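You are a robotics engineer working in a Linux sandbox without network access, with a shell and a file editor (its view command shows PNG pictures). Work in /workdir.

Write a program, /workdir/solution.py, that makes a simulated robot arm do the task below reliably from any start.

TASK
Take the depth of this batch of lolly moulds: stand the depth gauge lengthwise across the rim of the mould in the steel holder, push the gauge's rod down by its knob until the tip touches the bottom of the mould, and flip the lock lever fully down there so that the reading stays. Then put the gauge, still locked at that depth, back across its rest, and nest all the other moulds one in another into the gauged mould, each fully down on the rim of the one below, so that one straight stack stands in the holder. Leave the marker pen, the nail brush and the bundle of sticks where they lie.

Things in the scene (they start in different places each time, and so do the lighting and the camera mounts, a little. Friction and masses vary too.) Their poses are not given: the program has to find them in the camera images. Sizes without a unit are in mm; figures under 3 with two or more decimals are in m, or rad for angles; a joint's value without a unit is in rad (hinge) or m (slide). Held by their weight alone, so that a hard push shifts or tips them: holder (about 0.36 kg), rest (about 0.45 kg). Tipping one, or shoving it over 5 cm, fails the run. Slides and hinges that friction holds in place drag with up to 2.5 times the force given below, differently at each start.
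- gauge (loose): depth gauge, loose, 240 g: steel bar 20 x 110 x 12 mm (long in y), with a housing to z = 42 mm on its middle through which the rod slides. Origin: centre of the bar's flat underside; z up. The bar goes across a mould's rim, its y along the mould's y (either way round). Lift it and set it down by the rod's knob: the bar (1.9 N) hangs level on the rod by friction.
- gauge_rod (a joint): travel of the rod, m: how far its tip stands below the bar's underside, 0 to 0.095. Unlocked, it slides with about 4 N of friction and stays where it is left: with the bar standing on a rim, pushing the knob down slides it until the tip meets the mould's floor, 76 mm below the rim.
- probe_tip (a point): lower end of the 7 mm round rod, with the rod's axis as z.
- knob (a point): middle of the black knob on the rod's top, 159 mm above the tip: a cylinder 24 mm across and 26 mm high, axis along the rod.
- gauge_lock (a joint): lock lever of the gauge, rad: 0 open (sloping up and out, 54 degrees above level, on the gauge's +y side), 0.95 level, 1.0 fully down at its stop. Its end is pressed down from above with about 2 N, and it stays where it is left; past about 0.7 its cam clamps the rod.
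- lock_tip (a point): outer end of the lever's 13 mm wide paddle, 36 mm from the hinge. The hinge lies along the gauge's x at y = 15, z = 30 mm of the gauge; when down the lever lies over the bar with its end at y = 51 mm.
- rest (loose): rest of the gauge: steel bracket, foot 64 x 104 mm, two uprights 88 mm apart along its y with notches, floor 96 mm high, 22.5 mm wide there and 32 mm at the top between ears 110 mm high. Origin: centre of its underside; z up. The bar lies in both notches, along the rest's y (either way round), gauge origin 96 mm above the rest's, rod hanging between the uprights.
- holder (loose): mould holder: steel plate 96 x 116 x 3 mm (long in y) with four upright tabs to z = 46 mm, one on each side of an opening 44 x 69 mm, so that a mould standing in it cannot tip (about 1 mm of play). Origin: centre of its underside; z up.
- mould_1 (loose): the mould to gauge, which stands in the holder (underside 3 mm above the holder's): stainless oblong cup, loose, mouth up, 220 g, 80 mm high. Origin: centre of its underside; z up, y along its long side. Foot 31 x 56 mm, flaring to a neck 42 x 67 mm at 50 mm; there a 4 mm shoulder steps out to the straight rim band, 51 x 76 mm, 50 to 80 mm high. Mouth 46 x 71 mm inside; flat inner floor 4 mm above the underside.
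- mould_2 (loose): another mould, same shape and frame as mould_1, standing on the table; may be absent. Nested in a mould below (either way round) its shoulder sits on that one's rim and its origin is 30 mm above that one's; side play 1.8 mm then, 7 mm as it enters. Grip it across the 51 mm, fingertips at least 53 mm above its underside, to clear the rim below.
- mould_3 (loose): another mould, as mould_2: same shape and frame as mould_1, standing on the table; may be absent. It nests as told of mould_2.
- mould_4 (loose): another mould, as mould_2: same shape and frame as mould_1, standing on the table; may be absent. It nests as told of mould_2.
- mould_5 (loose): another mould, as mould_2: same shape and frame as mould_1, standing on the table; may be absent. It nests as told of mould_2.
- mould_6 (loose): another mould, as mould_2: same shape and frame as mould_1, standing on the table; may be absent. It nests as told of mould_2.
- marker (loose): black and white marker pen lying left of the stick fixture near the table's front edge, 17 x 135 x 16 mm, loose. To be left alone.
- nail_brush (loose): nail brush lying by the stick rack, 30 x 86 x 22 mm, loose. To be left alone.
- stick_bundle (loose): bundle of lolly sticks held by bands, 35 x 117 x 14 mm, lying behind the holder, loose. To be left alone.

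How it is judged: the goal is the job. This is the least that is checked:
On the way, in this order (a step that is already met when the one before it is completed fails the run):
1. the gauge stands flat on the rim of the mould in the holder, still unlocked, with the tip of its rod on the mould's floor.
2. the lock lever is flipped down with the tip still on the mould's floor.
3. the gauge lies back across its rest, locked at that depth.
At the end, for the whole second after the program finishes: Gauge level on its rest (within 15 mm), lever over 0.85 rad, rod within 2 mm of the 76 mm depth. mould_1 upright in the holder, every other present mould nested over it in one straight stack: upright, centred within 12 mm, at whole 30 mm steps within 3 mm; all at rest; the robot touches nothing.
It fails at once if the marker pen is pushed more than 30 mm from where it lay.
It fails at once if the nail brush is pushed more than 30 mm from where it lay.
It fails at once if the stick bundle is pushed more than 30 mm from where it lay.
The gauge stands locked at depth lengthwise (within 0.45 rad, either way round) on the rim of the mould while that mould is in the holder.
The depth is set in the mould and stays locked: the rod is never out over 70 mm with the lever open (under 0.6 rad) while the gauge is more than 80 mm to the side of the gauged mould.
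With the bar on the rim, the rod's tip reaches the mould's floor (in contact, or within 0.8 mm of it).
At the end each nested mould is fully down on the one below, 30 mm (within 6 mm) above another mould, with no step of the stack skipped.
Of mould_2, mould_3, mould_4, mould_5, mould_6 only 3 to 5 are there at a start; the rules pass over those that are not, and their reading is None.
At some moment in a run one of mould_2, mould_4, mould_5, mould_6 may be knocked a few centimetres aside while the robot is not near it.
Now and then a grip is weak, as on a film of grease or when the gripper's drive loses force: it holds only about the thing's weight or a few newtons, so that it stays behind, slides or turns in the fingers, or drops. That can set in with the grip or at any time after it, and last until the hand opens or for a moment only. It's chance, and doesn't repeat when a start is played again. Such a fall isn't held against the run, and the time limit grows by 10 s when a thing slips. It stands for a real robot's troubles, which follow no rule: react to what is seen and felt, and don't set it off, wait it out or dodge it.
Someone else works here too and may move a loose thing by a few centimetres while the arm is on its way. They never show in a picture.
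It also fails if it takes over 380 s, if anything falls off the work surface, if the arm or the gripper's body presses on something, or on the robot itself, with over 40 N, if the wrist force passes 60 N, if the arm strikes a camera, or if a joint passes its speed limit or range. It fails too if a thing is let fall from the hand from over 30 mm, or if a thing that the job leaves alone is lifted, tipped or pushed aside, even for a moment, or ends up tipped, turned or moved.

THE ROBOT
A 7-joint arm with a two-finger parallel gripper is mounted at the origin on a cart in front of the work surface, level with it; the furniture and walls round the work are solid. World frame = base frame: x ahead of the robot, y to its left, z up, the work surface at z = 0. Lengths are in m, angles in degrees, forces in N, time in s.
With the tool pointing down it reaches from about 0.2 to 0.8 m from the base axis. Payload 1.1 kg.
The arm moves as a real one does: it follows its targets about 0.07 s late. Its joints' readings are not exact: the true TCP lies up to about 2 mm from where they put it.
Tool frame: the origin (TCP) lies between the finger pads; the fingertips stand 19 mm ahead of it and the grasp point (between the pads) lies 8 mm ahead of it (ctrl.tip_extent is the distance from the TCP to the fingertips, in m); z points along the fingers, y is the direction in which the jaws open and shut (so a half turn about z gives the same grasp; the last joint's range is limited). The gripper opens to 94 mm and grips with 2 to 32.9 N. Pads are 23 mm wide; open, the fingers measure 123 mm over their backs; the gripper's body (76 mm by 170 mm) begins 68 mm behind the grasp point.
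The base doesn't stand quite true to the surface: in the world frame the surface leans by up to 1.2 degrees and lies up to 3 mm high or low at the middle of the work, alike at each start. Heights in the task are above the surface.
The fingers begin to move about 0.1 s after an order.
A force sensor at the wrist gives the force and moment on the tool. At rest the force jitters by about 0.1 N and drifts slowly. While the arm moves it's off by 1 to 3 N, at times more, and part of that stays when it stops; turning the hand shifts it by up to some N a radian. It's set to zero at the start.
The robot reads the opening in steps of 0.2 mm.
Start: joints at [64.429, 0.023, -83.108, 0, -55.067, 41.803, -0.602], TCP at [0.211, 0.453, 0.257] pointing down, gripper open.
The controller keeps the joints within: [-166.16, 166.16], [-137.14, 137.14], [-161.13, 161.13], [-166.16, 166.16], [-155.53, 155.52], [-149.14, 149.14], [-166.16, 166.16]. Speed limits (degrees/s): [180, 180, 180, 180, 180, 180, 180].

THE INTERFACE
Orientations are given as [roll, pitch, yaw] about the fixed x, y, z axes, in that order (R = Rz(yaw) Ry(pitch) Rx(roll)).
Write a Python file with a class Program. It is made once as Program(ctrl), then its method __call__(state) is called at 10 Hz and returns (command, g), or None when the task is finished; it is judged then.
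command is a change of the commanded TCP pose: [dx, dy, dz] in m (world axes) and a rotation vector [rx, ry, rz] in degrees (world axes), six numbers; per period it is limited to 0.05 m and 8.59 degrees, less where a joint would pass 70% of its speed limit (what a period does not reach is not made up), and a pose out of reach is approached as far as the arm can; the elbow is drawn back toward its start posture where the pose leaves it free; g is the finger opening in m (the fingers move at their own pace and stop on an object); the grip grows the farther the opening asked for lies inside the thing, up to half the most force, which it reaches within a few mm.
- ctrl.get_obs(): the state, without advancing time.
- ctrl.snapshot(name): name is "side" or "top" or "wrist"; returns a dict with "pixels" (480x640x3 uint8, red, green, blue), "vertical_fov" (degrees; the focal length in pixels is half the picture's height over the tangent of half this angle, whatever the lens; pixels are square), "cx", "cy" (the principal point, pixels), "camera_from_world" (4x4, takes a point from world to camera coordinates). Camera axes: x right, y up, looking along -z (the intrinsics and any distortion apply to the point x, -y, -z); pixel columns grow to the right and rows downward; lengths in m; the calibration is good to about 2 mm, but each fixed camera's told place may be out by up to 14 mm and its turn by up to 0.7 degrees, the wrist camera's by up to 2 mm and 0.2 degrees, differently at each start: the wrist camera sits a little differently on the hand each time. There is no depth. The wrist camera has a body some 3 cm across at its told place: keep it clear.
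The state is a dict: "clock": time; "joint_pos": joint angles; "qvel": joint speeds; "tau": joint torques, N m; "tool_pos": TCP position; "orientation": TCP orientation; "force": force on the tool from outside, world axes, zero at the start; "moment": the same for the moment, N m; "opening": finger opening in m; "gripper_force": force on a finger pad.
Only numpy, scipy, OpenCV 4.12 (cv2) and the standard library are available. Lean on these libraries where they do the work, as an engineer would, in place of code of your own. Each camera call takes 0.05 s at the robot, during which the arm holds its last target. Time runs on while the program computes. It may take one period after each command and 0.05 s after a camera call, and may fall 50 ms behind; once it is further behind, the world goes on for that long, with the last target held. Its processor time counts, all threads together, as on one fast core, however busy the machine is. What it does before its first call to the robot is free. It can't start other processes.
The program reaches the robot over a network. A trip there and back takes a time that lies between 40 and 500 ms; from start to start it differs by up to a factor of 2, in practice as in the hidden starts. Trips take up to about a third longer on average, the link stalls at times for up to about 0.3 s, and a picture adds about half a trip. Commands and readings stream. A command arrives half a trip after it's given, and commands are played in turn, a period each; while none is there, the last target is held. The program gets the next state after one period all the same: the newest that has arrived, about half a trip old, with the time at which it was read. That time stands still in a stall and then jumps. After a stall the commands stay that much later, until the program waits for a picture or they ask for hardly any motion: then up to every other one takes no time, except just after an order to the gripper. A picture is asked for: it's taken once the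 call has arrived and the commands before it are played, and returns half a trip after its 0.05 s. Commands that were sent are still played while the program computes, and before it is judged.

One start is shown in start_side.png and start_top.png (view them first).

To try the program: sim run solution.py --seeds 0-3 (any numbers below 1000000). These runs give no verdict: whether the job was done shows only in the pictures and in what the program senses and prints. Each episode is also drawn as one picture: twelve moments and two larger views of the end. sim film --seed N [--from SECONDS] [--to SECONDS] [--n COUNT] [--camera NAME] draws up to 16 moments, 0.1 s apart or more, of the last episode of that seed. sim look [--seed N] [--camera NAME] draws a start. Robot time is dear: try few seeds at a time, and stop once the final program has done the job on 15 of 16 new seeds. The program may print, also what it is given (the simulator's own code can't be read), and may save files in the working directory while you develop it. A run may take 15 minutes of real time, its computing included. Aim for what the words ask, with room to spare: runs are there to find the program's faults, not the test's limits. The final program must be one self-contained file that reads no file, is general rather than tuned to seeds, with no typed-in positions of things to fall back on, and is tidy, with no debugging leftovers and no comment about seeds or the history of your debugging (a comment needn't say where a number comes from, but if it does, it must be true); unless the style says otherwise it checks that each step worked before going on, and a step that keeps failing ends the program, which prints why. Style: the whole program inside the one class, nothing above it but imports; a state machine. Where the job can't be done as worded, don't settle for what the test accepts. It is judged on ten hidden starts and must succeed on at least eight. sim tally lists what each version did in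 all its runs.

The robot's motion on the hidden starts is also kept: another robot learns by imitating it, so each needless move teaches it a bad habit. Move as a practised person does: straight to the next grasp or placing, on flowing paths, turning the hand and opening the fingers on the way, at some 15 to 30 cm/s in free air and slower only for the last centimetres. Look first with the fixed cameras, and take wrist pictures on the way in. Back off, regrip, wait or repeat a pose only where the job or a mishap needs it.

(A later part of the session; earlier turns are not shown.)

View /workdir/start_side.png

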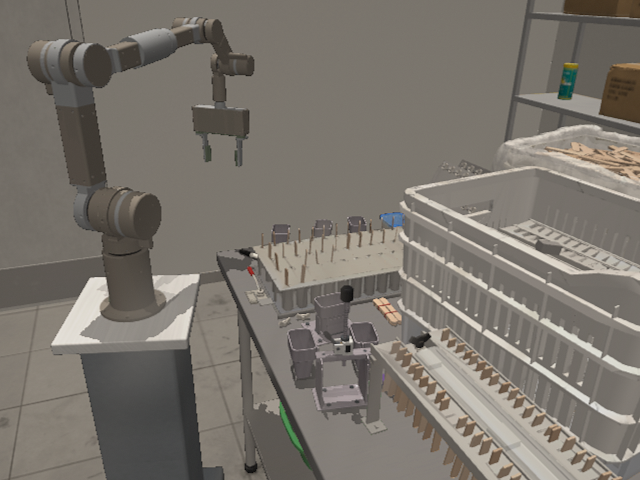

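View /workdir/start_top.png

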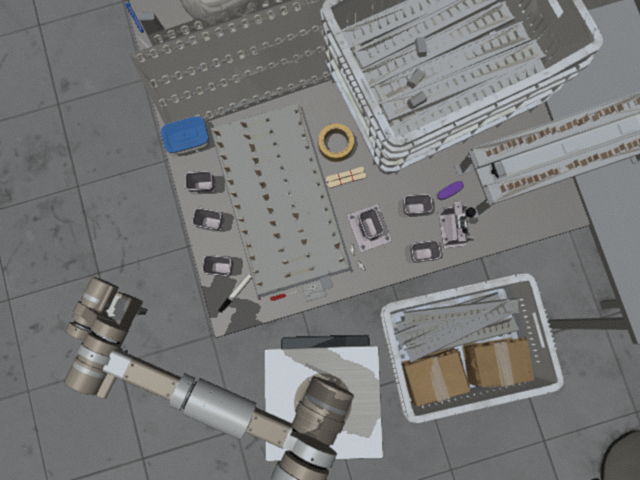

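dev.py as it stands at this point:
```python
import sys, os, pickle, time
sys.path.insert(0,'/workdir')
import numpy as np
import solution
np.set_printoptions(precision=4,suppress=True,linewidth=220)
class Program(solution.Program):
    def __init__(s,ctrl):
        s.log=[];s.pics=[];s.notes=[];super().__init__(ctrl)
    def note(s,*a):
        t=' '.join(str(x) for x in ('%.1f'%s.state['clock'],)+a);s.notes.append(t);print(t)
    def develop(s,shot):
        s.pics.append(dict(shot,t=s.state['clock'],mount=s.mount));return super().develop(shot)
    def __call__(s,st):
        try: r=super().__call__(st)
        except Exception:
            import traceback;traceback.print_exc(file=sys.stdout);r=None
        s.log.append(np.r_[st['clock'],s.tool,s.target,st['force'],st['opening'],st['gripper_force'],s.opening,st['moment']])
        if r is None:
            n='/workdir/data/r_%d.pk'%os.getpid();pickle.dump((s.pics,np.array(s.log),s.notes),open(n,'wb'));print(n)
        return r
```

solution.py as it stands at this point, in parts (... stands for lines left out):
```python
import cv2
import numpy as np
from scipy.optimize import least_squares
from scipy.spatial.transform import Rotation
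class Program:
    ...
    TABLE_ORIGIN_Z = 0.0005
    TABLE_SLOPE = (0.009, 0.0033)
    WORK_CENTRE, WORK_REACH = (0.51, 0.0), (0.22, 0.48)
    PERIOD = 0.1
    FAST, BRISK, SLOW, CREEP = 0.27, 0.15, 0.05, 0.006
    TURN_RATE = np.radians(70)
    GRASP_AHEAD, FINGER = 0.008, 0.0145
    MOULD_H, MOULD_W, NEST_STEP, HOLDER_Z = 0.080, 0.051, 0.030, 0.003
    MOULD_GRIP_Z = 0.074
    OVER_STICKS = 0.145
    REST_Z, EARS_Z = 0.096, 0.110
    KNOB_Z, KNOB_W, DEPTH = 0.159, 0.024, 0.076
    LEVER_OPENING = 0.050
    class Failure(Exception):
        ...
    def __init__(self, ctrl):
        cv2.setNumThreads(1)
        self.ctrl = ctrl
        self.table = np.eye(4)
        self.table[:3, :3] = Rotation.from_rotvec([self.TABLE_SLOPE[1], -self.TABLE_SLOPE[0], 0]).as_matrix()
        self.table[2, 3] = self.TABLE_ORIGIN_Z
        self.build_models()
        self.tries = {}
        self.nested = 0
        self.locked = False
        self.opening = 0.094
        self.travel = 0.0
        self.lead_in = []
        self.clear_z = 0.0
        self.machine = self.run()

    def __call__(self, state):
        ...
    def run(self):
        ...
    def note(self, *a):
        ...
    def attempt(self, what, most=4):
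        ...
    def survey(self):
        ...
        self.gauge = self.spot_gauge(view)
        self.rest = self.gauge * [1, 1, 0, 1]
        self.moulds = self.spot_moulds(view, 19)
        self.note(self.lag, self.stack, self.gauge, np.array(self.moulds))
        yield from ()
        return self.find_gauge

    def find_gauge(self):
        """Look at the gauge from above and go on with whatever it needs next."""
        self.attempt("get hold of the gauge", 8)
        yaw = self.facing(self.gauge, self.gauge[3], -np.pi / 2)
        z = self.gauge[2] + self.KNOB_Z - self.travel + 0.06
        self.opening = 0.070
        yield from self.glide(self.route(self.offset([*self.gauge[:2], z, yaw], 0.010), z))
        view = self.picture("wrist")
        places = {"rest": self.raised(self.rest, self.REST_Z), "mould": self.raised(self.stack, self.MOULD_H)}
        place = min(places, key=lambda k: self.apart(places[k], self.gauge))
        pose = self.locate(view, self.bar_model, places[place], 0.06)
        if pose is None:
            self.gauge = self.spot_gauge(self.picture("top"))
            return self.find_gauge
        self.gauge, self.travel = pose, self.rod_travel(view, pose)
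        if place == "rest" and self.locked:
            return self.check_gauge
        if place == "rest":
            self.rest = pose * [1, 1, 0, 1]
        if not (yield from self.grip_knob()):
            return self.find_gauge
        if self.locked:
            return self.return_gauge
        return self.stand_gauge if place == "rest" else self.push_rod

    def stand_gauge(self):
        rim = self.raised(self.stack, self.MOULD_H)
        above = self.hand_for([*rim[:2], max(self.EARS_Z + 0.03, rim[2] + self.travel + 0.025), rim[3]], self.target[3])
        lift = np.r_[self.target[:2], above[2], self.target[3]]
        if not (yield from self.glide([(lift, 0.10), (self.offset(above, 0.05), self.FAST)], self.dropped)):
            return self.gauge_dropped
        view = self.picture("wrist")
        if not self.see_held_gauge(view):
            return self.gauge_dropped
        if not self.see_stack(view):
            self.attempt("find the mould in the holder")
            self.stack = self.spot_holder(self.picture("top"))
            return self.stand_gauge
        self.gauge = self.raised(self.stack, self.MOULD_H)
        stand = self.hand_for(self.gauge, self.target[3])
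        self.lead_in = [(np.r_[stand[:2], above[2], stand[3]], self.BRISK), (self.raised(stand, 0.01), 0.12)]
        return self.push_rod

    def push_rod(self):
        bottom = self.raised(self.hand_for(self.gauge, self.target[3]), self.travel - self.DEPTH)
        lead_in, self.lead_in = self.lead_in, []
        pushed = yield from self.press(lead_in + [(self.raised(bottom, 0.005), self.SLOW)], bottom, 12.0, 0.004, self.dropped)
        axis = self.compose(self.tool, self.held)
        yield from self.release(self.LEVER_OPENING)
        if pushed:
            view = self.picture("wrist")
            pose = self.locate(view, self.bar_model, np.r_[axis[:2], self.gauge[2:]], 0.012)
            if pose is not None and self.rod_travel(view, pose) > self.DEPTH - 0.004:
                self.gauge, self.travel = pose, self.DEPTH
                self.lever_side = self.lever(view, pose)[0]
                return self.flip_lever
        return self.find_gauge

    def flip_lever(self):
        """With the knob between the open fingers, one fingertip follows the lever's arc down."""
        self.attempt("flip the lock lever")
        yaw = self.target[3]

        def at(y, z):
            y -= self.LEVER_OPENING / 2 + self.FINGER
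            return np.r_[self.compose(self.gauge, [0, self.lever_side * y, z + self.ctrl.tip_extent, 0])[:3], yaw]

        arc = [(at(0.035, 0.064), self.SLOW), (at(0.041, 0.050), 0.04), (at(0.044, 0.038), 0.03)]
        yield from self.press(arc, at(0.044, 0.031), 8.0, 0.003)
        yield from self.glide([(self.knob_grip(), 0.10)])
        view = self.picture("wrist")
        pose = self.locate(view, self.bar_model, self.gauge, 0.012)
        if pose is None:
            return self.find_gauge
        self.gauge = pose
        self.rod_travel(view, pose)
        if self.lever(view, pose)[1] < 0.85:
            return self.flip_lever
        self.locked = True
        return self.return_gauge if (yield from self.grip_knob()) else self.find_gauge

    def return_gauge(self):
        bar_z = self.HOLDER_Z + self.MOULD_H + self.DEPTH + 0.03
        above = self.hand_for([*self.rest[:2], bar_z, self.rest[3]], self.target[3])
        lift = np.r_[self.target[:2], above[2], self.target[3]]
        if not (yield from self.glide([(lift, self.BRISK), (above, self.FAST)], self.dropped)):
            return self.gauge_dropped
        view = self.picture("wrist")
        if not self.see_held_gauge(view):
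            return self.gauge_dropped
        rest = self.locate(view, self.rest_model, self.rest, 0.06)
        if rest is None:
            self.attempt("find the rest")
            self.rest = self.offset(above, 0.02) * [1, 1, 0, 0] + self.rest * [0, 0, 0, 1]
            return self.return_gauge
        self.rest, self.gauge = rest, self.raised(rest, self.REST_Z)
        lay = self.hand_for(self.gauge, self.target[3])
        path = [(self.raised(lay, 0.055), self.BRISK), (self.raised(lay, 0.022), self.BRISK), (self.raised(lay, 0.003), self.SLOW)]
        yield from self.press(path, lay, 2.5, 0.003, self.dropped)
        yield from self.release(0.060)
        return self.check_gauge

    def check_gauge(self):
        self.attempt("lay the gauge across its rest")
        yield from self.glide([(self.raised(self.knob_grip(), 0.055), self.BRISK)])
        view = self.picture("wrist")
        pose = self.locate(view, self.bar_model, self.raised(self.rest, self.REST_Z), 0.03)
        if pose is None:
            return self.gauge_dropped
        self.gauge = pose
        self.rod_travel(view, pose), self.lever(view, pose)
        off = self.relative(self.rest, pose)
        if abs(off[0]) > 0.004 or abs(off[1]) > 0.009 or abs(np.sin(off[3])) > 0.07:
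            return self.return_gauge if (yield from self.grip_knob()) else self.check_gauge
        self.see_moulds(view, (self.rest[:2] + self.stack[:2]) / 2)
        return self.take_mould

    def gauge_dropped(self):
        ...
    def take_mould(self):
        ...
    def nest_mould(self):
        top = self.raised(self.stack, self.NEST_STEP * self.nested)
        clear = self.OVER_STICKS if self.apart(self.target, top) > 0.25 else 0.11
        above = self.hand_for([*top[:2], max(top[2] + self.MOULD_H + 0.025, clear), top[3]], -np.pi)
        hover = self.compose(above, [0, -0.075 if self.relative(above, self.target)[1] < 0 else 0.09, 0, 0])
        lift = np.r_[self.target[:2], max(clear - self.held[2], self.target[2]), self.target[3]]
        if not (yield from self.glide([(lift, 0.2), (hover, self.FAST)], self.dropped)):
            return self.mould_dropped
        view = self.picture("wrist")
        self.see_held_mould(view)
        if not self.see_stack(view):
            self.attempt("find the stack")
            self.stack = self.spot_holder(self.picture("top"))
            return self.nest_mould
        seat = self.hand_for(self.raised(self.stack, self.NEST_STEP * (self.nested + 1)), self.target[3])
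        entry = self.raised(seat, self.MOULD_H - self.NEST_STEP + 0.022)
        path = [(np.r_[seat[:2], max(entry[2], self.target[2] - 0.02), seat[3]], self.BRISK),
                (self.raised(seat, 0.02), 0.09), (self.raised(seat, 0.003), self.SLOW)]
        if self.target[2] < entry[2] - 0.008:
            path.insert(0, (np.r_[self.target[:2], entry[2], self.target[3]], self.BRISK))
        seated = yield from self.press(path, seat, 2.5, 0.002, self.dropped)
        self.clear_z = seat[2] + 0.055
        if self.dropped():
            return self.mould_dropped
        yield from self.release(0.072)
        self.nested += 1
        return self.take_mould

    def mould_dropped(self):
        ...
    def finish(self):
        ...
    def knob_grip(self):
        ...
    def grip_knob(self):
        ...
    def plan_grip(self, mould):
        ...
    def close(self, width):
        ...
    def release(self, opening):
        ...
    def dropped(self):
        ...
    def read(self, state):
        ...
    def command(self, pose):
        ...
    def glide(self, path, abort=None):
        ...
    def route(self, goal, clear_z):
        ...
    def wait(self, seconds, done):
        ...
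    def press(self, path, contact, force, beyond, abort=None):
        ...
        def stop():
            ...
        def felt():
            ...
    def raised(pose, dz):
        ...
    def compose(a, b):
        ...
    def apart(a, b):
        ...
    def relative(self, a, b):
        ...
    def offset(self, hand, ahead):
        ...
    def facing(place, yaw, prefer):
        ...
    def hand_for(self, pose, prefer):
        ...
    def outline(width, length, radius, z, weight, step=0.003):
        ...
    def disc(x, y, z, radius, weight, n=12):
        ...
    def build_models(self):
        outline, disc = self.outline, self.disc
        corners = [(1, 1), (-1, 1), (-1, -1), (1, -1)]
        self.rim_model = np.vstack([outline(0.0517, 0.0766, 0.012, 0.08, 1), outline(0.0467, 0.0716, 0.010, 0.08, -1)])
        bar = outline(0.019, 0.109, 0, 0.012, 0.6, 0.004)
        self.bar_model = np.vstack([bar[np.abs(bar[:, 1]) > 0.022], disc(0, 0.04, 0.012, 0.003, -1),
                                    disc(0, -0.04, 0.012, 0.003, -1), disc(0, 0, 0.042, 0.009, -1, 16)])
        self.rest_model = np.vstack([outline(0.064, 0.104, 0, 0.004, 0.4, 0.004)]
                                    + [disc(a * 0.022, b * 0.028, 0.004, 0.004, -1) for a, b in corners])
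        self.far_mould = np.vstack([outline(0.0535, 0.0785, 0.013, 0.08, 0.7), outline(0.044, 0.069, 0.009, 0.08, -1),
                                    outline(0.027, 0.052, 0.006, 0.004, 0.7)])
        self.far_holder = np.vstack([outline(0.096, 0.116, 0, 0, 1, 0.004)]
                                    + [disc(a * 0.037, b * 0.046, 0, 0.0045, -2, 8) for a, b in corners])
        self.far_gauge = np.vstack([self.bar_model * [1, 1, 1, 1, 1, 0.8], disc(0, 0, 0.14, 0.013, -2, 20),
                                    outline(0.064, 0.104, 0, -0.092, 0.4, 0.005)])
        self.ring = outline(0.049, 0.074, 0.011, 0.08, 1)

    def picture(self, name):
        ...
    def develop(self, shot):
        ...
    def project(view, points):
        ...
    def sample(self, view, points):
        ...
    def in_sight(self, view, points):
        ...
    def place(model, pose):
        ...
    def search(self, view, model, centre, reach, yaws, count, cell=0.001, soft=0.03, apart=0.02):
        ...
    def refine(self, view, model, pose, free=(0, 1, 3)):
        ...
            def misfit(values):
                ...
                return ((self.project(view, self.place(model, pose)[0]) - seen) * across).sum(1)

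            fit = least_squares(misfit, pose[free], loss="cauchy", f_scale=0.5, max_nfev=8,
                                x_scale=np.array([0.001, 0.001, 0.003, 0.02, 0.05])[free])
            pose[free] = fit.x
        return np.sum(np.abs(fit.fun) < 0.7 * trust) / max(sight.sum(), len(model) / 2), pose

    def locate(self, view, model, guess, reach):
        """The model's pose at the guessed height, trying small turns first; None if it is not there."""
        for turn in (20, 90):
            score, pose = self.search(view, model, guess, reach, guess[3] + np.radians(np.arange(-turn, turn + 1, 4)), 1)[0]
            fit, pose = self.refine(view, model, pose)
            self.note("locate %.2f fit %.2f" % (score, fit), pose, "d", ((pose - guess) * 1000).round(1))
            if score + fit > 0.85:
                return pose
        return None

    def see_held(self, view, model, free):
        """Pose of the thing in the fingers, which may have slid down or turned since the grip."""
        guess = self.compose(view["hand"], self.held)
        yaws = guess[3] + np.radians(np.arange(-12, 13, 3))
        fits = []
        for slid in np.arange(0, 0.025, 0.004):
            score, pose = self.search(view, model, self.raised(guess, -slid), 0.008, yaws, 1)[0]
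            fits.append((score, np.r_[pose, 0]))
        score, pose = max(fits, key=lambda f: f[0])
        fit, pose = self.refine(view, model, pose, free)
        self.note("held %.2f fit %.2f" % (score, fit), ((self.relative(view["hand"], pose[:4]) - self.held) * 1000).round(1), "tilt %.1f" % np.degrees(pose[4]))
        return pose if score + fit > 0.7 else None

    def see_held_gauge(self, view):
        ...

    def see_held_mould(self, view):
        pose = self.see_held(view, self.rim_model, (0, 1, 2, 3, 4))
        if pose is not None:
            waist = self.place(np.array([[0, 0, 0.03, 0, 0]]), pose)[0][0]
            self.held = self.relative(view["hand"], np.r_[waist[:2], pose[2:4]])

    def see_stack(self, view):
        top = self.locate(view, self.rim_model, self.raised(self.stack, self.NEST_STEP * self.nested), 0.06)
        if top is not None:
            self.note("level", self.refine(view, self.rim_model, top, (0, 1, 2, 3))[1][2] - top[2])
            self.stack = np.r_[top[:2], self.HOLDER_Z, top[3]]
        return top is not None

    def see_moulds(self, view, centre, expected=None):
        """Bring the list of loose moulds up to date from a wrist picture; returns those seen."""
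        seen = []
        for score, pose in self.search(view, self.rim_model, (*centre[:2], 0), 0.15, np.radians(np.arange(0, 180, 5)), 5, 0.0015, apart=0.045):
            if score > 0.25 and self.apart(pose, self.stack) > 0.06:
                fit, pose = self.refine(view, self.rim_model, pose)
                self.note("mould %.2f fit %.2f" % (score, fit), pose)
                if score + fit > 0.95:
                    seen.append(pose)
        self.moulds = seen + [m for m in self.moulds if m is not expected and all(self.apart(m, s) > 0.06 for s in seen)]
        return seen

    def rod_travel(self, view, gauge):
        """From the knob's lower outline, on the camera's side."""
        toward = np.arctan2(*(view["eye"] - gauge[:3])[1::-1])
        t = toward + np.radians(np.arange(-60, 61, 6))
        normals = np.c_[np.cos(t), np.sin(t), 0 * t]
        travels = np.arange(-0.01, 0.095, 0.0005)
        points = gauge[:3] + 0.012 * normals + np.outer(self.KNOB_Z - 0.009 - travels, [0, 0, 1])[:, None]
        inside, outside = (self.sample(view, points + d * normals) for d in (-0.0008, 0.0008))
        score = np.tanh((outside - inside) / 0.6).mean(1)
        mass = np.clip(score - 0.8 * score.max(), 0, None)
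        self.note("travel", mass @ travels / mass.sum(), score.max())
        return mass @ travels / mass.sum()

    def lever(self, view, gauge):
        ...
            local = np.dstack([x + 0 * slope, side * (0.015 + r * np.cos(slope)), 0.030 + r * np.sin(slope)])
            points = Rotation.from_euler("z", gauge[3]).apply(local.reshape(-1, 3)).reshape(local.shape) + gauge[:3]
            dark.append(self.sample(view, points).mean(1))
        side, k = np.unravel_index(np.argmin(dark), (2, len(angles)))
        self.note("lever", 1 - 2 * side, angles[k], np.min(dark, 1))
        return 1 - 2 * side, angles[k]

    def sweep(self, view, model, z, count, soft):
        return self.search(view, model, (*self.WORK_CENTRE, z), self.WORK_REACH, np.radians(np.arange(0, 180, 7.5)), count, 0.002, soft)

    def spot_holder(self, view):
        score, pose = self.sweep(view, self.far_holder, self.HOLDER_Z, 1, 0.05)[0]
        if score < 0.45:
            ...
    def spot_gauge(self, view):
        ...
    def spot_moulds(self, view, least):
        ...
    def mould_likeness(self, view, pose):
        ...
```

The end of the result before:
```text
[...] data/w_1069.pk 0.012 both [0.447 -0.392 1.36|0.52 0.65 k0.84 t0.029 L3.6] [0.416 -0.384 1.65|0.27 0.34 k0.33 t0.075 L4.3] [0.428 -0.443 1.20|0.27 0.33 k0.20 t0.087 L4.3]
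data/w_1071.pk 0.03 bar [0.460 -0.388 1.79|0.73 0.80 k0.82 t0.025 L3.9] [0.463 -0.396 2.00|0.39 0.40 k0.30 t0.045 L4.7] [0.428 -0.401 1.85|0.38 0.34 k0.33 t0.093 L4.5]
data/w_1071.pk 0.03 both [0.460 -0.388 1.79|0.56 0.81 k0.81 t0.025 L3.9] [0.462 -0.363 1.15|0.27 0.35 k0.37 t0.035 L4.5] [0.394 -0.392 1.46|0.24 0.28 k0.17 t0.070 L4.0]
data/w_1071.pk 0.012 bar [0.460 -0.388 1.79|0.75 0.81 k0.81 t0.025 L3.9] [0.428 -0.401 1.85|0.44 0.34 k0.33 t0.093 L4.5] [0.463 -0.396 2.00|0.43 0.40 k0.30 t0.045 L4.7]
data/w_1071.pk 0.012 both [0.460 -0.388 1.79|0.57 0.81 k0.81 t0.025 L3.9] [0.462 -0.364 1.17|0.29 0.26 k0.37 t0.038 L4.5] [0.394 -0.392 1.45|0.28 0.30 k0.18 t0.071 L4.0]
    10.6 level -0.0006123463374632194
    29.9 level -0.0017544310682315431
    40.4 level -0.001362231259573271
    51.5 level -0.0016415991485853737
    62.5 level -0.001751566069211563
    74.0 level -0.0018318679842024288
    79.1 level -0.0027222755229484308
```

```bash
cd /workdir; cat > ed.py <<'E'
src=open('solution.py').read()
def rep(a,b,n=1):
    global src
    assert src.count(a)>=1,a
    src=src.replace(a,b) if n==0 else src.replace(a,b,n)
def between(a,b,new):
    global src
    i=src.index(a);j=src.index(b,i);src=src[:i]+new+src[j:]
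def done(): open('solution.py','w').write(src)
E
python3 - <<'E'
from ed import *
between("    def find_gauge(","    def stand_gauge(",'''    def find_gauge(self):
        """Look at the gauge from above and go on with whatever it needs next."""
        self.attempt("get hold of the gauge", 8)
        yaw = self.facing(self.gauge, self.gauge[3], -np.pi / 2)
        z = self.gauge[2] + self.KNOB_Z - self.travel + 0.065
        hover = self.offset([*self.gauge[:2], z, yaw], (0, 0.02, -0.02)[self.misses % 3])
        self.opening = 0.070
        yield from self.glide(self.route(hover, z if self.clear_z else 0))
        self.clear_z = z
        on_rest = self.apart(self.gauge, self.rest) < self.apart(self.gauge, self.stack)
        self.gauge[2] = self.REST_Z if on_rest else self.HOLDER_Z + self.MOULD_H
        view = self.picture("wrist")
        if not self.see_gauge(view, self.gauge_on_rest if on_rest else self.bar_model, 0.06):
            self.misses += 1
            if self.misses > 2:
                raise self.Failure("the gauge is neither on its rest nor on the mould")
            return self.find_gauge
        self.misses = 0
        if not self.locked:
            self.gauge[3] += np.pi * (self.lever(view, self.gauge + [0, 0, 0, np.pi])[1] > self.lever(view, self.gauge)[1])
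        if on_rest and self.locked:
            return self.check_gauge
        if on_rest:
            self.rest = self.gauge * [1, 1, 0, 1]
        if not (yield from self.grip_knob()):
            return self.find_gauge
        if self.locked:
            return self.return_gauge
        return self.stand_gauge if on_rest else self.push_rod

''')
rep('''        self.gauge = self.raised(self.stack, self.MOULD_H)
        stand = self.hand_for(self.gauge, self.target[3])
''','''        stand = self.hand_for(self.raised(self.stack, self.MOULD_H), self.target[3])
        self.gauge = self.compose(stand, self.held)
''')
between("        pushed = yield","    def flip_lever",'''        pushed = yield from self.press(lead_in + [(self.raised(bottom, 0.004), self.SLOW)], bottom, 11.0, 0.006, self.dropped)
        yield from self.release(self.LEVER_OPENING)
        if pushed and self.see_gauge(self.picture("wrist"), self.bar_model, 0.012) and self.travel > self.DEPTH - 0.004:
            self.travel = self.DEPTH
            return self.flip_lever
        return self.find_gauge

''')
rep("self.lever_side * y","y")
between("        yield from self.press(arc","        self.locked = True",'''        yield from self.press(arc, at(0.044, 0.031), 7.0, 0.003)
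        yield from self.glide([(self.knob_grip(), 0.10)])
        view = self.picture("wrist")
        if not self.see_gauge(view, self.bar_model, 0.012):
            return self.find_gauge
        self.travel = self.DEPTH
        angle, contrast = self.lever(view, self.gauge)
        if angle < 0.85 or contrast < 0.3:
            return self.flip_lever
''')
rep('''        self.rest, self.gauge = rest, self.raised(rest, self.REST_Z)
        lay = self.hand_for(self.gauge, self.target[3])
''','''        lay = self.hand_for(self.raised(rest, self.REST_Z), self.target[3])
        self.rest, self.gauge = rest, self.compose(lay, self.held)
''')
between("        pose = self.locate(view, self.bar_model, self.raised(self.rest","        if abs(off[0])",'''        if not self.see_gauge(view, self.gauge_on_rest, 0.03):
            return self.find_gauge
        self.lever(view, self.gauge)
        self.travel = self.DEPTH
        off = self.relative(self.rest, self.gauge)
''')
between("    def locate(","    def see_held(",'''    def locate(self, view, model, guess, reach, coarse=None, extra=lambda pose: 0.0):
        """The model's pose at the guessed height, trying small turns first; None if it is not there."""
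        for turn in (20, 88):
            yaws, rated = guess[3] + np.radians(np.arange(-turn, turn + 1, 4)), []
            for score, pose in self.search(view, model if coarse is None else coarse, guess, reach, yaws, 3, apart=0.008):
                fit, pose = self.refine(view, model, pose)
                rated.append((score + fit + extra(pose), pose))
                if rated[-1][0] > 1.15:
                    break
            merit, pose = max(rated, key=lambda r: r[0], default=(0, guess))
            self.note("locate", np.array([r[0] for r in rated]).round(2), pose, "d", ((pose - guess) * 1000).round(1))
            if merit > 0.9:
                return pose
        return None

    def see_gauge(self, view, coarse, reach):
        """Update the gauge's pose and rod travel, if bar and knob are both seen."""
        pose = self.locate(view, self.bar_model, self.gauge, reach, coarse, lambda p: self.rod_travel(view, p)[1] - 0.7)
        if pose is not None:
            self.gauge, self.travel = pose, self.rod_travel(view, pose)[0]
            self.note("travel", self.rod_travel(view, pose))
        return pose is not None

''')
between("    def see_stack(","    def see_moulds(",'''    def see_stack(self, view):
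        """Update the stack's pose; self.level is how far its top seems above the right height."""
        guess = self.raised(self.stack, self.NEST_STEP * self.nested)
        top = self.locate(view, self.rim_model, guess, 0.06, None if self.nested else self.mould_in_holder)
        if top is not None:
            self.level = self.refine(view, self.rim_model, top, (0, 1, 2, 3))[1][2] - top[2]
            self.note("level", self.level)
            self.stack = np.r_[top[:2], self.HOLDER_Z, top[3]]
        return top is not None

''')
rep('''        seat = self.hand_for(self.raised(self.stack, self.NEST_STEP * (self.nested + 1))''','''        self.held[2] -= np.clip(self.level, -0.003, 0.003)
        seat = self.hand_for(self.raised(self.stack, self.NEST_STEP * (self.nested + 1))''')
between("        mass = np.clip(score - 0.8","    def sweep(",'''        best = score.argmax()
        mass = np.clip(score - 0.8 * score[best], 0, None) * (np.abs(travels - travels[best]) < 0.005) + 1e-12
        return float(mass @ travels / mass.sum()), float(score[best])

    def lever(self, view, gauge):
        """The lever's angle from its black paddle, and how much darker than the bar that is."""
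        angles = np.arange(-0.1, 1.11, 0.025)
        r, x = (g.ravel() for g in np.meshgrid(np.linspace(0.027, 0.035, 5), np.linspace(-0.006, 0.006, 7)))
        slope = 1.0 - angles[:, None]
        paddle = np.dstack([x + 0 * slope, 0.015 + r * np.cos(slope), 0.030 + r * np.sin(slope)])
        shade = self.sample(view, paddle @ Rotation.from_euler("z", gauge[3]).as_matrix().T + gauge[:3]).mean(1)
        bar = self.sample(view, self.place(self.outline(0.012, 0.1, 0, 0.012, 1), gauge)[0][None])
        self.note("lever", angles[shade.argmin()], np.median(bar) - shade.min())
        return angles[shade.argmin()], np.median(bar) - shade.min()

''')
rep('''        self.far_mould =''','''        screws = np.vstack([disc(a * 0.037, b * 0.046, 0, 0.0045, -1) for a, b in corners])
        self.mould_in_holder = np.vstack([self.rim_model, screws])
        self.gauge_on_rest = np.vstack([self.bar_model, self.rest_model * [1, 1, 1, 1, 1, 0.7] - [0, 0, self.REST_Z, 0, 0, 0]])
        self.far_mould =''')
rep("soft=0.03","soft=0.02")
rep("if score > 0.25 and","if score > 0.3 and")
rep("        self.lead_in = []\n","        self.lead_in = []\n        self.misses = 0\n")
done()
E
cat > sm.sh <<'E'
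grep -E "^seed.*ran|^seed.*fail|peaks|done|stopped|data/|dropped|Error|Trace" $1 | sed 's/peaks (forces smoothed over 0.04 s; joint_speed as a share of its limit)://' | cut -c1-250
E
sim run dev.py --seeds 3,5-11 > o.txt; bash sm.sh o.txt
```

```text
seed 3: ran (73.23 s, 4.98 s of it while the program computed)
   {'wrist_N': 26.5, 'joint_speed': 0.39}; upsets: ['mould_3 was moved 25 mm at 7.5 s', 'mould_6 knocked at 32.3 s']
    done: gauge locked on its rest, 4 moulds nested
    /workdir/data/r_1968.pk
seed 5: stopped at 58.68 s: the arm or the gripper's body pressed on something with over 40 N (gripper body/arm wrist3 on crate_white_c0) (58.68 s, 4.76 s of it while the program computed)
   {'wrist_N': 43.07, 'joint_speed': 0.46}; upsets: ['mould_6 knocked at 54.3 s']
seed 6: ran (85.16 s, 4.76 s of it while the program computed)
   {'wrist_N': 20.67, 'joint_speed': 0.47}; upsets: ['mould_2 knocked at 19.1 s']
    29.0 mould_dropped
    done: gauge locked on its rest, 5 moulds nested
    /workdir/data/r_1973.pk
seed 7: ran (70.46 s, 4.45 s of it while the program computed)
   {'wrist_N': 16.18, 'joint_speed': 0.43}; upsets: ['mould_4 knocked at 29.2 s']
    done: gauge locked on its rest, 4 moulds nested
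    /workdir/data/r_1972.pk
seed 8: ran (79.84 s, 4.67 s of it while the program computed)
   {'wrist_N': 16.17, 'joint_speed': 0.45}; upsets: ['mould_6 knocked at 15.1 s', 'mould_2 was moved 16 mm at 15.2 s']
    done: gauge locked on its rest, 5 moulds nested
    /workdir/data/r_2021.pk
seed 9: stopped at 36.42 s: the arm or the gripper's body pressed on something with over 40 N (gripper body/arm wrist3 on crate_white_c0) (36.42 s, 2.97 s of it while the program computed)
   {'wrist_N': 47.38, 'joint_speed': 0.45}; upsets: ['mould_2 was moved 22 mm at 15.7 s']
seed 10: ran (61.61 s, 4.16 s of it while the program computed)
   {'wrist_N': 12.84, 'joint_speed': 0.29}; upsets: ['mould_5 knocked at 15.7 s']
    done: gauge locked on its rest, 3 moulds nested
    /workdir/data/r_2046.pk
seed 11: ran (70.77 s, 4.54 s of it while the program computed)
   {'wrist_N': 24.8, 'joint_speed': 0.48}; upsets: ['mould_5 knocked at 22.5 s']
    done: gauge locked on its rest, 4 moulds nested
    /workdir/data/r_2054.pk
```

```bash
cd /workdir; sed -n '/^seed 5: st/,/^seed 6: ran/p' o.txt | tail -14;  sed -n '/^seed 9: st/,/^seed 10: ran/p' o.txt | tail -22; sim film --seed 9 --from 33.5 --to 36.4 --n 6 --camera side;  sim film --seed 5 --from 56 --to 58.7 --n 6 --camera top; grep -E "locate|lever|travel" o.txt | awk '{print}' | grep -E "lever|travel" | tr '\n' ';' | cut -c1-6000
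```

```text
    40.1 level -0.004692041720984202
    43.8 press [ 0.5338 -0.2827  0.1048  1.7103] tgt 0.1005 exp 0.1067 [2.205  0.9235 4.5254]
    44.0 take_mould
    47.7 mould 0.53 fit 0.76 [0.3847 0.2739 0.     3.0928]
    47.7 mould 0.30 fit 0.18 [0.5178 0.2867 0.     1.8329]
    47.7 plan 0.005 [ 0.3847  0.2739  0.074  -1.6196] 0.072
    49.5 close [ 0.3849  0.2745  0.0748 -1.6189] [ 0.3847  0.2739  0.074  -1.6196] 0.050885999999999994 16.446008384227753
    49.5 nest_mould
    53.6 held 0.55 fit 0.72 [-0.6 -0.2 -1.6 -3.3] tilt -0.3
    53.6 locate [1.17] [ 0.532  -0.2836  0.033   0.1435] d [-1.  -1.9  0.   3. ]
    53.6 level -0.004349727581173118
    57.2 press [ 0.5328 -0.2833  0.1347  1.7187] tgt 0.1302 exp 0.1364 [ 0.0076 -0.8401  5.1396]
    57.4 take_mould
seed 6: ran (85.16 s, 4.76 s of it while the program computed)
    23.3 press [ 0.48   -0.395   0.1858 -1.4277] tgt 0.1831 exp 0.1861 [-1.0811  0.5432  3.0403]
    23.5 check_gauge
    24.7 locate [1.02 0.06 0.35] [ 0.4794 -0.3956  0.096   1.7121] d [0.1 0.3 0.  1.2]
    24.7 travel (0.07479985851569267, 0.46843332052230835)
    24.7 lever 1.0249999999999997 0.68704605
    24.7 mould 0.53 fit 0.97 [ 0.3881 -0.2948  0.      0.1333]
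    24.7 mould 0.36 fit 0.45 [ 0.4864 -0.378   0.      1.7279]
    24.7 mould 0.32 fit 0.27 [ 0.3285 -0.3152  0.      1.6686]
    24.7 take_mould
    27.3 mould 0.37 fit 0.75 [ 0.3882 -0.2951  0.      0.1307]
    27.3 mould 0.36 fit 0.26 [ 0.2697 -0.2816  0.      0.1982]
    27.3 mould 0.31 fit 0.32 [ 0.3566 -0.3664  0.      0.2632]
    27.3 mould 0.30 fit 0.39 [ 0.4087 -0.3698  0.      0.2294]
    27.3 plan 0.005 [ 0.3882 -0.2951  0.074  -1.4401] 0.072
    29.2 close [ 0.3885 -0.2949  0.0749 -1.4402] [ 0.3882 -0.2951  0.074  -1.4401] 0.050885999999999994 16.435688138008118
    29.2 nest_mould
    31.8 held 0.54 fit 0.79 [ 0.2  0.4 -0.4 -1. ] tilt 0.1
    31.8 locate [1.53] [ 0.4783 -0.1592  0.003   1.8613] d [ 0.5 -0.6  0.   2.6]
    31.8 level 0.00018515963994021438
    34.8 press [ 0.4792 -0.1587  0.1079 -2.8499] tgt 0.1065 exp 0.1085 [-2.5366 -1.51    3.7543]
    35.0 take_mould
seed 10: ran (61.61 s, 4.16 s of it while the program computed)
picture: /workdir/pics/part_0_9.png
picture: /workdir/pics/part_1_5.png
    6.6 travel (0.027198814741834706, 0.844806969165802);    6.6 lever -0.1 0.098757744;    6.6 lever 0.07499999999999996 0.97315717;    14.3 travel (0.07494010772838626, 0.8502690196037292);    14.3 flip_lever;    17.8 travel (0.07530278836608074, 0.795569658279419);    17.8 lever 1.0749999999999997 0.9834976;    24.0 travel (0.0747867700004994, 0.671667754650116);    24.0 lever 1.0499999999999996 0.91485;    6.7 travel (0.03318311271576472, 0.9383503198623657);    6.7 lever 0.07499999999999996 0.3349781;    6.7 lever -2.7755575615628914e-17 1.6638253;    18.0 travel (0.0764544102643416, 0.6633461713790894);    18.0 flip_lever;    22.5 travel (0.07608914340701994, 0.7107040882110596);    22.5 lever 1.0249999999999997 1.1042008;    29.0 travel (0.07631042521745407, 0.8228579163551331);    29.0 lever 1.0749999999999997 1.1517861;    6.7 travel (0.03458020259427299, 0.9469330310821533);    6.7 lever 0.42499999999999993 -0.1643076;    6.7 lever 0.04999999999999996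 1.3118768;    14.2 travel (0.07472974680991785, 0.9255185127258301);    14.2 flip_lever;    17.4 travel (0.07259115527301356, 0.8710089325904846);    17.4 lever 0.9999999999999997 1.3240678;    23.7 travel (0.07353600277920487, 0.864012598991394);    23.7 lever 0.9999999999999997 1.2535589;    6.7 travel (0.03305363031537546, 0.9395108819007874);    6.7 lever 0.44999999999999984 -0.43529224;    6.7 lever 0.12499999999999994 0.98707557;    14.6 travel (0.0756037450804295, 0.8447138667106628);    14.6 flip_lever;    17.9 travel (0.07568937444921787, 0.8139798045158386);    17.9 lever 1.0499999999999996 1.0179083;    24.4 travel (0.07527338909789569, 0.6451923251152039);    24.4 lever 1.0999999999999996 0.95882964;    6.6 travel (0.010103681674961121, 0.9147980809211731);    6.6 lever -0.1 -0.06740236;    6.6 lever 0.04999999999999996 1.3050969;    14.2 travel (0.07509075127143441, 0.8984588384628296);    14.2 flip_lever;    17.4 travel (0.07569904627625886, 0.8989694714546204);    17.4 lever 1.0499999999999996 1.215997;    23.5 travel (0.0736777020881954, 0.8400624394416809);    23.5 lever 1.0499999999999996 1.2014868;    6.8 travel (0.007591491319538714, 0.7087528109550476);    6.8 lever 0.5249999999999999 -0.21819782;    6.8 lever 0.07499999999999996 0.6606417;    14.7 travel (0.07530234316984555, 0.6372858881950378);    14.7 flip_lever;    17.9 travel (0.07443846632487804, 0.6244347095489502);    17.9 lever 1.0249999999999997 0.6836238;    24.7 travel (0.07479985851569267, 0.46843332052230835);    24.7 lever 1.0249999999999997 0.68704605;    6.5 travel (0.0210699527308453, 0.911047637462616);    6.5 lever 0.09999999999999995 0.34276533;    6.5 lever 0.07499999999999996 1.5111959;    14.3 travel (0.07580185938161284, 0.8997665643692017);    14.3 flip_lever;    17.4 travel (0.07622172091625824, 0.8023961186408997);    17.4 lever 1.0999999999999996 1.1732001;    23.8 travel (0.0747274679579226, 0.7932155132293701);    23.8 lever 1.0249999999999997 1.0808661;    6.5 travel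 (0.02259152432742018, 0.8927960395812988);    6.5 lever 0.04999999999999996 0.416924;    6.5 lever 0.07499999999999996 1.3935947;    13.9 travel (0.07458451632885463, 0.884580135345459);    13.9 flip_lever;    17.1 travel (0.07516329292569907, 0.936933696269989);    17.1 lever 0.9999999999999997 1.4631758;    23.7 travel (0.07520641600909557, 0.8814201354980469);    23.7 lever 1.0999999999999996 1.3602042;
```

View /workdir/pics/part_0_9.png

View /workdir/pics/part_1_5.png

```bash
cd /workdir; sed -n '/^seed 5: st/,/^seed 6: ran/p' o.txt | head -60; sim look --seed 5 --camera top
```

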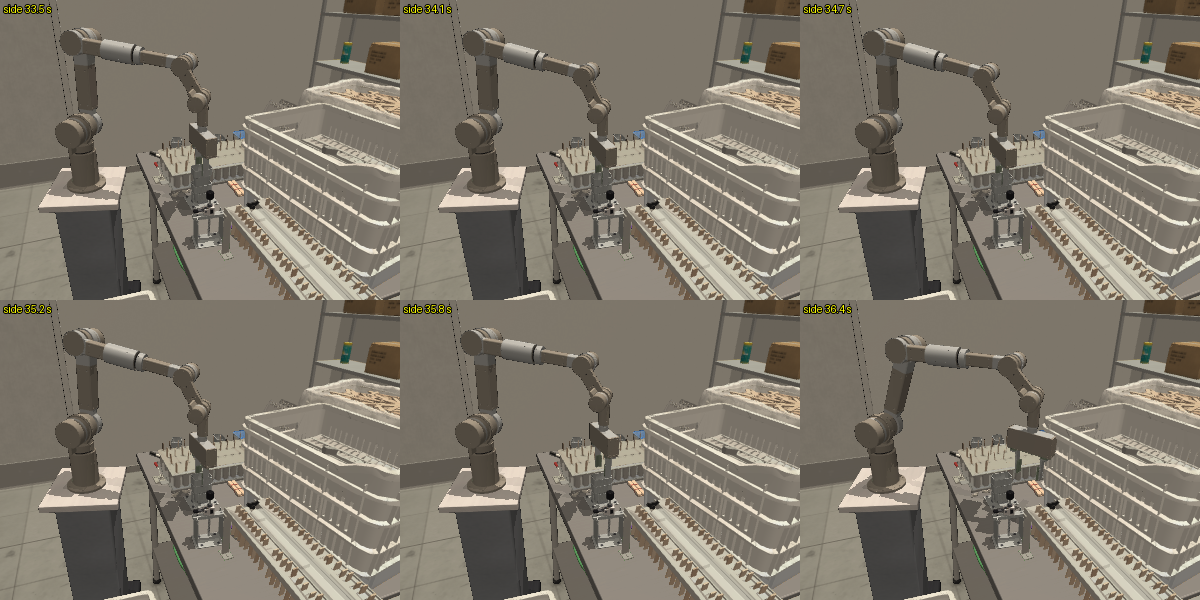

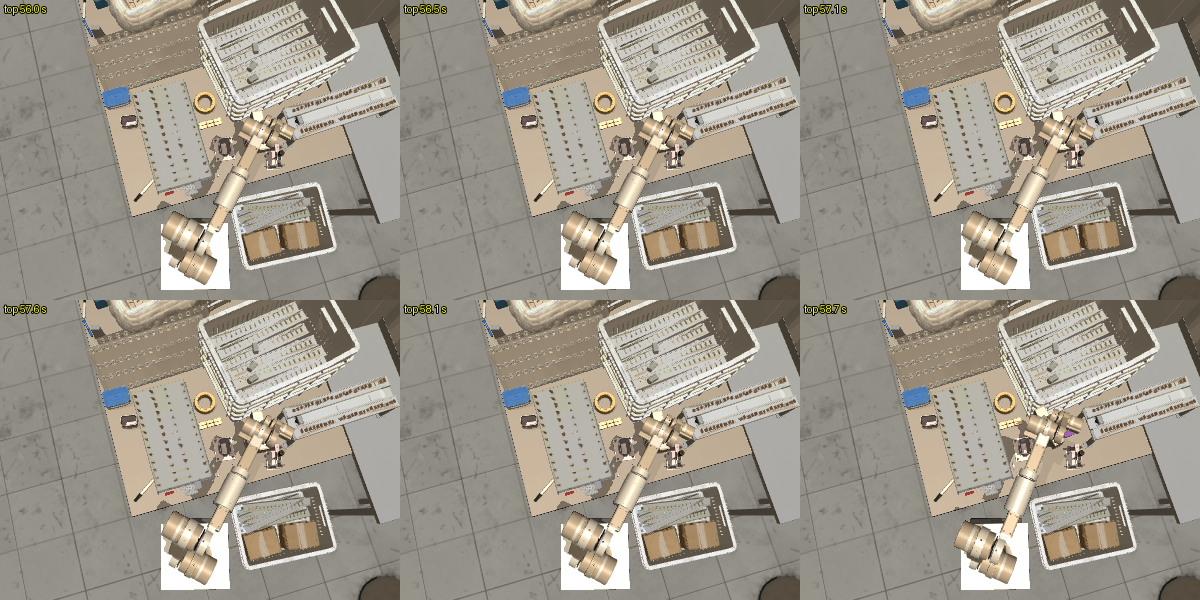

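```text
seed 5: stopped at 58.68 s: the arm or the gripper's body pressed on something with over 40 N (gripper body/arm wrist3 on crate_white_c0) (58.68 s, 4.76 s of it while the program computed)
  peaks (forces smoothed over 0.04 s; joint_speed as a share of its limit): {'wrist_N': 43.07, 'joint_speed': 0.46}; upsets: ['mould_6 knocked at 54.3 s']
  printed:
    0.0 survey
    0.9 merit 31.639017 [0.628  0.33   0.     0.1309]
    0.9 merit 31.031391 [ 0.406  -0.292   0.      2.8798]
    0.9 merit 30.243252 [ 0.53   -0.28    0.      0.1309]
    0.9 merit 23.219658 [0.384 0.27  0.    0.   ]
    0.9 merit 16.637093 [ 0.696  -0.326   0.      0.3927]
    0.9 0.4375 [ 0.502  -0.152   0.003   1.7017] [ 0.446  -0.386   0.096   1.5708] [[ 0.628   0.33    0.      0.1309]
     [ 0.406  -0.292   0.      2.8798]
     [ 0.53   -0.28    0.      0.1309]
     [ 0.384   0.27    0.      0.    ]]
    0.9 find_gauge
    6.7 locate [1.56] [ 0.4552 -0.3875  0.096   1.5503] d [  9.2  -1.5   0.  -20.5]
    6.7 travel (0.03318311271576472, 0.9383503198623657)
    6.7 lever 0.07499999999999996 0.3349781
    6.7 lever -2.7755575615628914e-17 1.6638253
    8.8 close [ 0.4556 -0.3872  0.2287 -1.5912] [ 0.4552 -0.3875  0.2278 -1.5913] 0.023166 16.446328461170197
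    8.8 stand_gauge
    10.8 held 0.85 fit 0.60 [ 0.6  0.9 -4.  -3.8] tilt 0.0
    10.8 locate [0.86 0.44 0.54] [ 0.5076 -0.1485  0.003   1.7075] d [5.6 3.5 0.  5.8]
    10.8 locate [0.86 0.57 0.44] [ 0.5076 -0.1485  0.003   1.7075] d [5.6 3.5 0.  5.8]
    12.0 stand_gauge
    13.6 held 0.84 fit 0.74 [0.1 0.2 0.  8.3] tilt 0.0
    13.6 locate [0.46 0.43 0.41] [ 0.5173 -0.2564  0.003   1.2893] d [-46.7 -12.4   0.  111.2]
    13.6 locate [1.   0.68 0.66] [ 0.536  -0.2776  0.003   0.1243] d [  -28.    -33.6     0.  -1053.8]
    13.6 level -0.0031483103087624415
    13.6 push_rod
    17.3 press [ 0.537  -0.278   0.1712 -3.0223] tgt 0.1668 exp 0.1728 [ 0.2024  0.6298 11.9426]
    18.0 locate [1.13 0.32 0.23] [ 0.5383 -0.2771  0.083   0.1188] d [ 2.4  0.5  0.  -5.5]
    18.0 travel (0.0764544102643416, 0.6633461713790894)
    18.0 flip_lever
    21.2 press [ 0.5384 -0.2722  0.1295 -3.0212] tgt 0.1252 exp 0.1330 [0.2606 1.036  7.9939]
    22.5 locate [1.2] [ 0.5386 -0.2772  0.083   0.1285] d [ 0.2 -0.1  0.   9.7]
    22.5 travel (0.07608914340701994, 0.7107040882110596)
    22.5 lever 1.0249999999999997 1.1042008
    23.1 close [ 0.5383 -0.2768  0.1724 -3.0229] [ 0.5383 -0.2771  0.172  -3.0228] 0.023166 16.450187265872955
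    23.1 return_gauge
    25.9 held 0.67 fit 0.60 [ 0.6 -0.4  0.  -4.4] tilt 0.0
    25.9 locate [1.73] [ 0.4514 -0.387   0.      1.5742] d [-3.8  0.5  0.  23.9]
    27.6 press [ 0.452  -0.3874  0.1882 -1.5733] tgt 0.1824 exp 0.1854 [0.9409 0.0061 4.5304]
    27.8 check_gauge
    29.0 locate [1.34] [ 0.4513 -0.3877  0.096   1.577 ] d [-0.1 -0.7  0.   2.9]
    29.0 travel (0.07631042521745407, 0.8228579163551331)
    29.0 lever 1.0749999999999997 1.1517861
    29.0 mould 0.50 fit 0.82 [ 0.4106 -0.291   0.      2.9736]
    29.0 mould 0.35 fit 0.32 [ 0.5077 -0.1932  0.      1.6967]
    29.0 mould 0.31 fit 0.24 [ 0.435  -0.3709  0.      1.5616]
    29.0 take_mould
    31.7 mould 0.80 fit 0.88 [ 0.4112 -0.2901  0.      2.9626]
    31.7 mould 0.41 fit 0.31 [ 0.3827 -0.3632  0.      0.1886]
    31.7 mould 0.32 fit 0.21 [ 0.4588 -0.2866  0.      3.1141]
    31.7 mould 0.32 fit 0.38 [ 0.5198 -0.1414  0.      0.132 ]
    31.7 take_mould
    34.5 mould 0.44 fit 0.70 [ 0.4105 -0.2906  0.      2.9687]
    34.5 mould 0.40 fit 0.26 [ 0.2954 -0.2807  0.      0.1883]
    34.5 plan 0.005 [ 0.4105 -0.2906  0.074  -1.7437] 0.072
    36.4 close [ 0.4108 -0.2904  0.0749 -1.7438] [ 0.4105 -0.2906  0.074  -1.7437] 0.050885999999999994 16.440642178058624
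    36.4 nest_mould
picture: /workdir/pics/look_6.png
```

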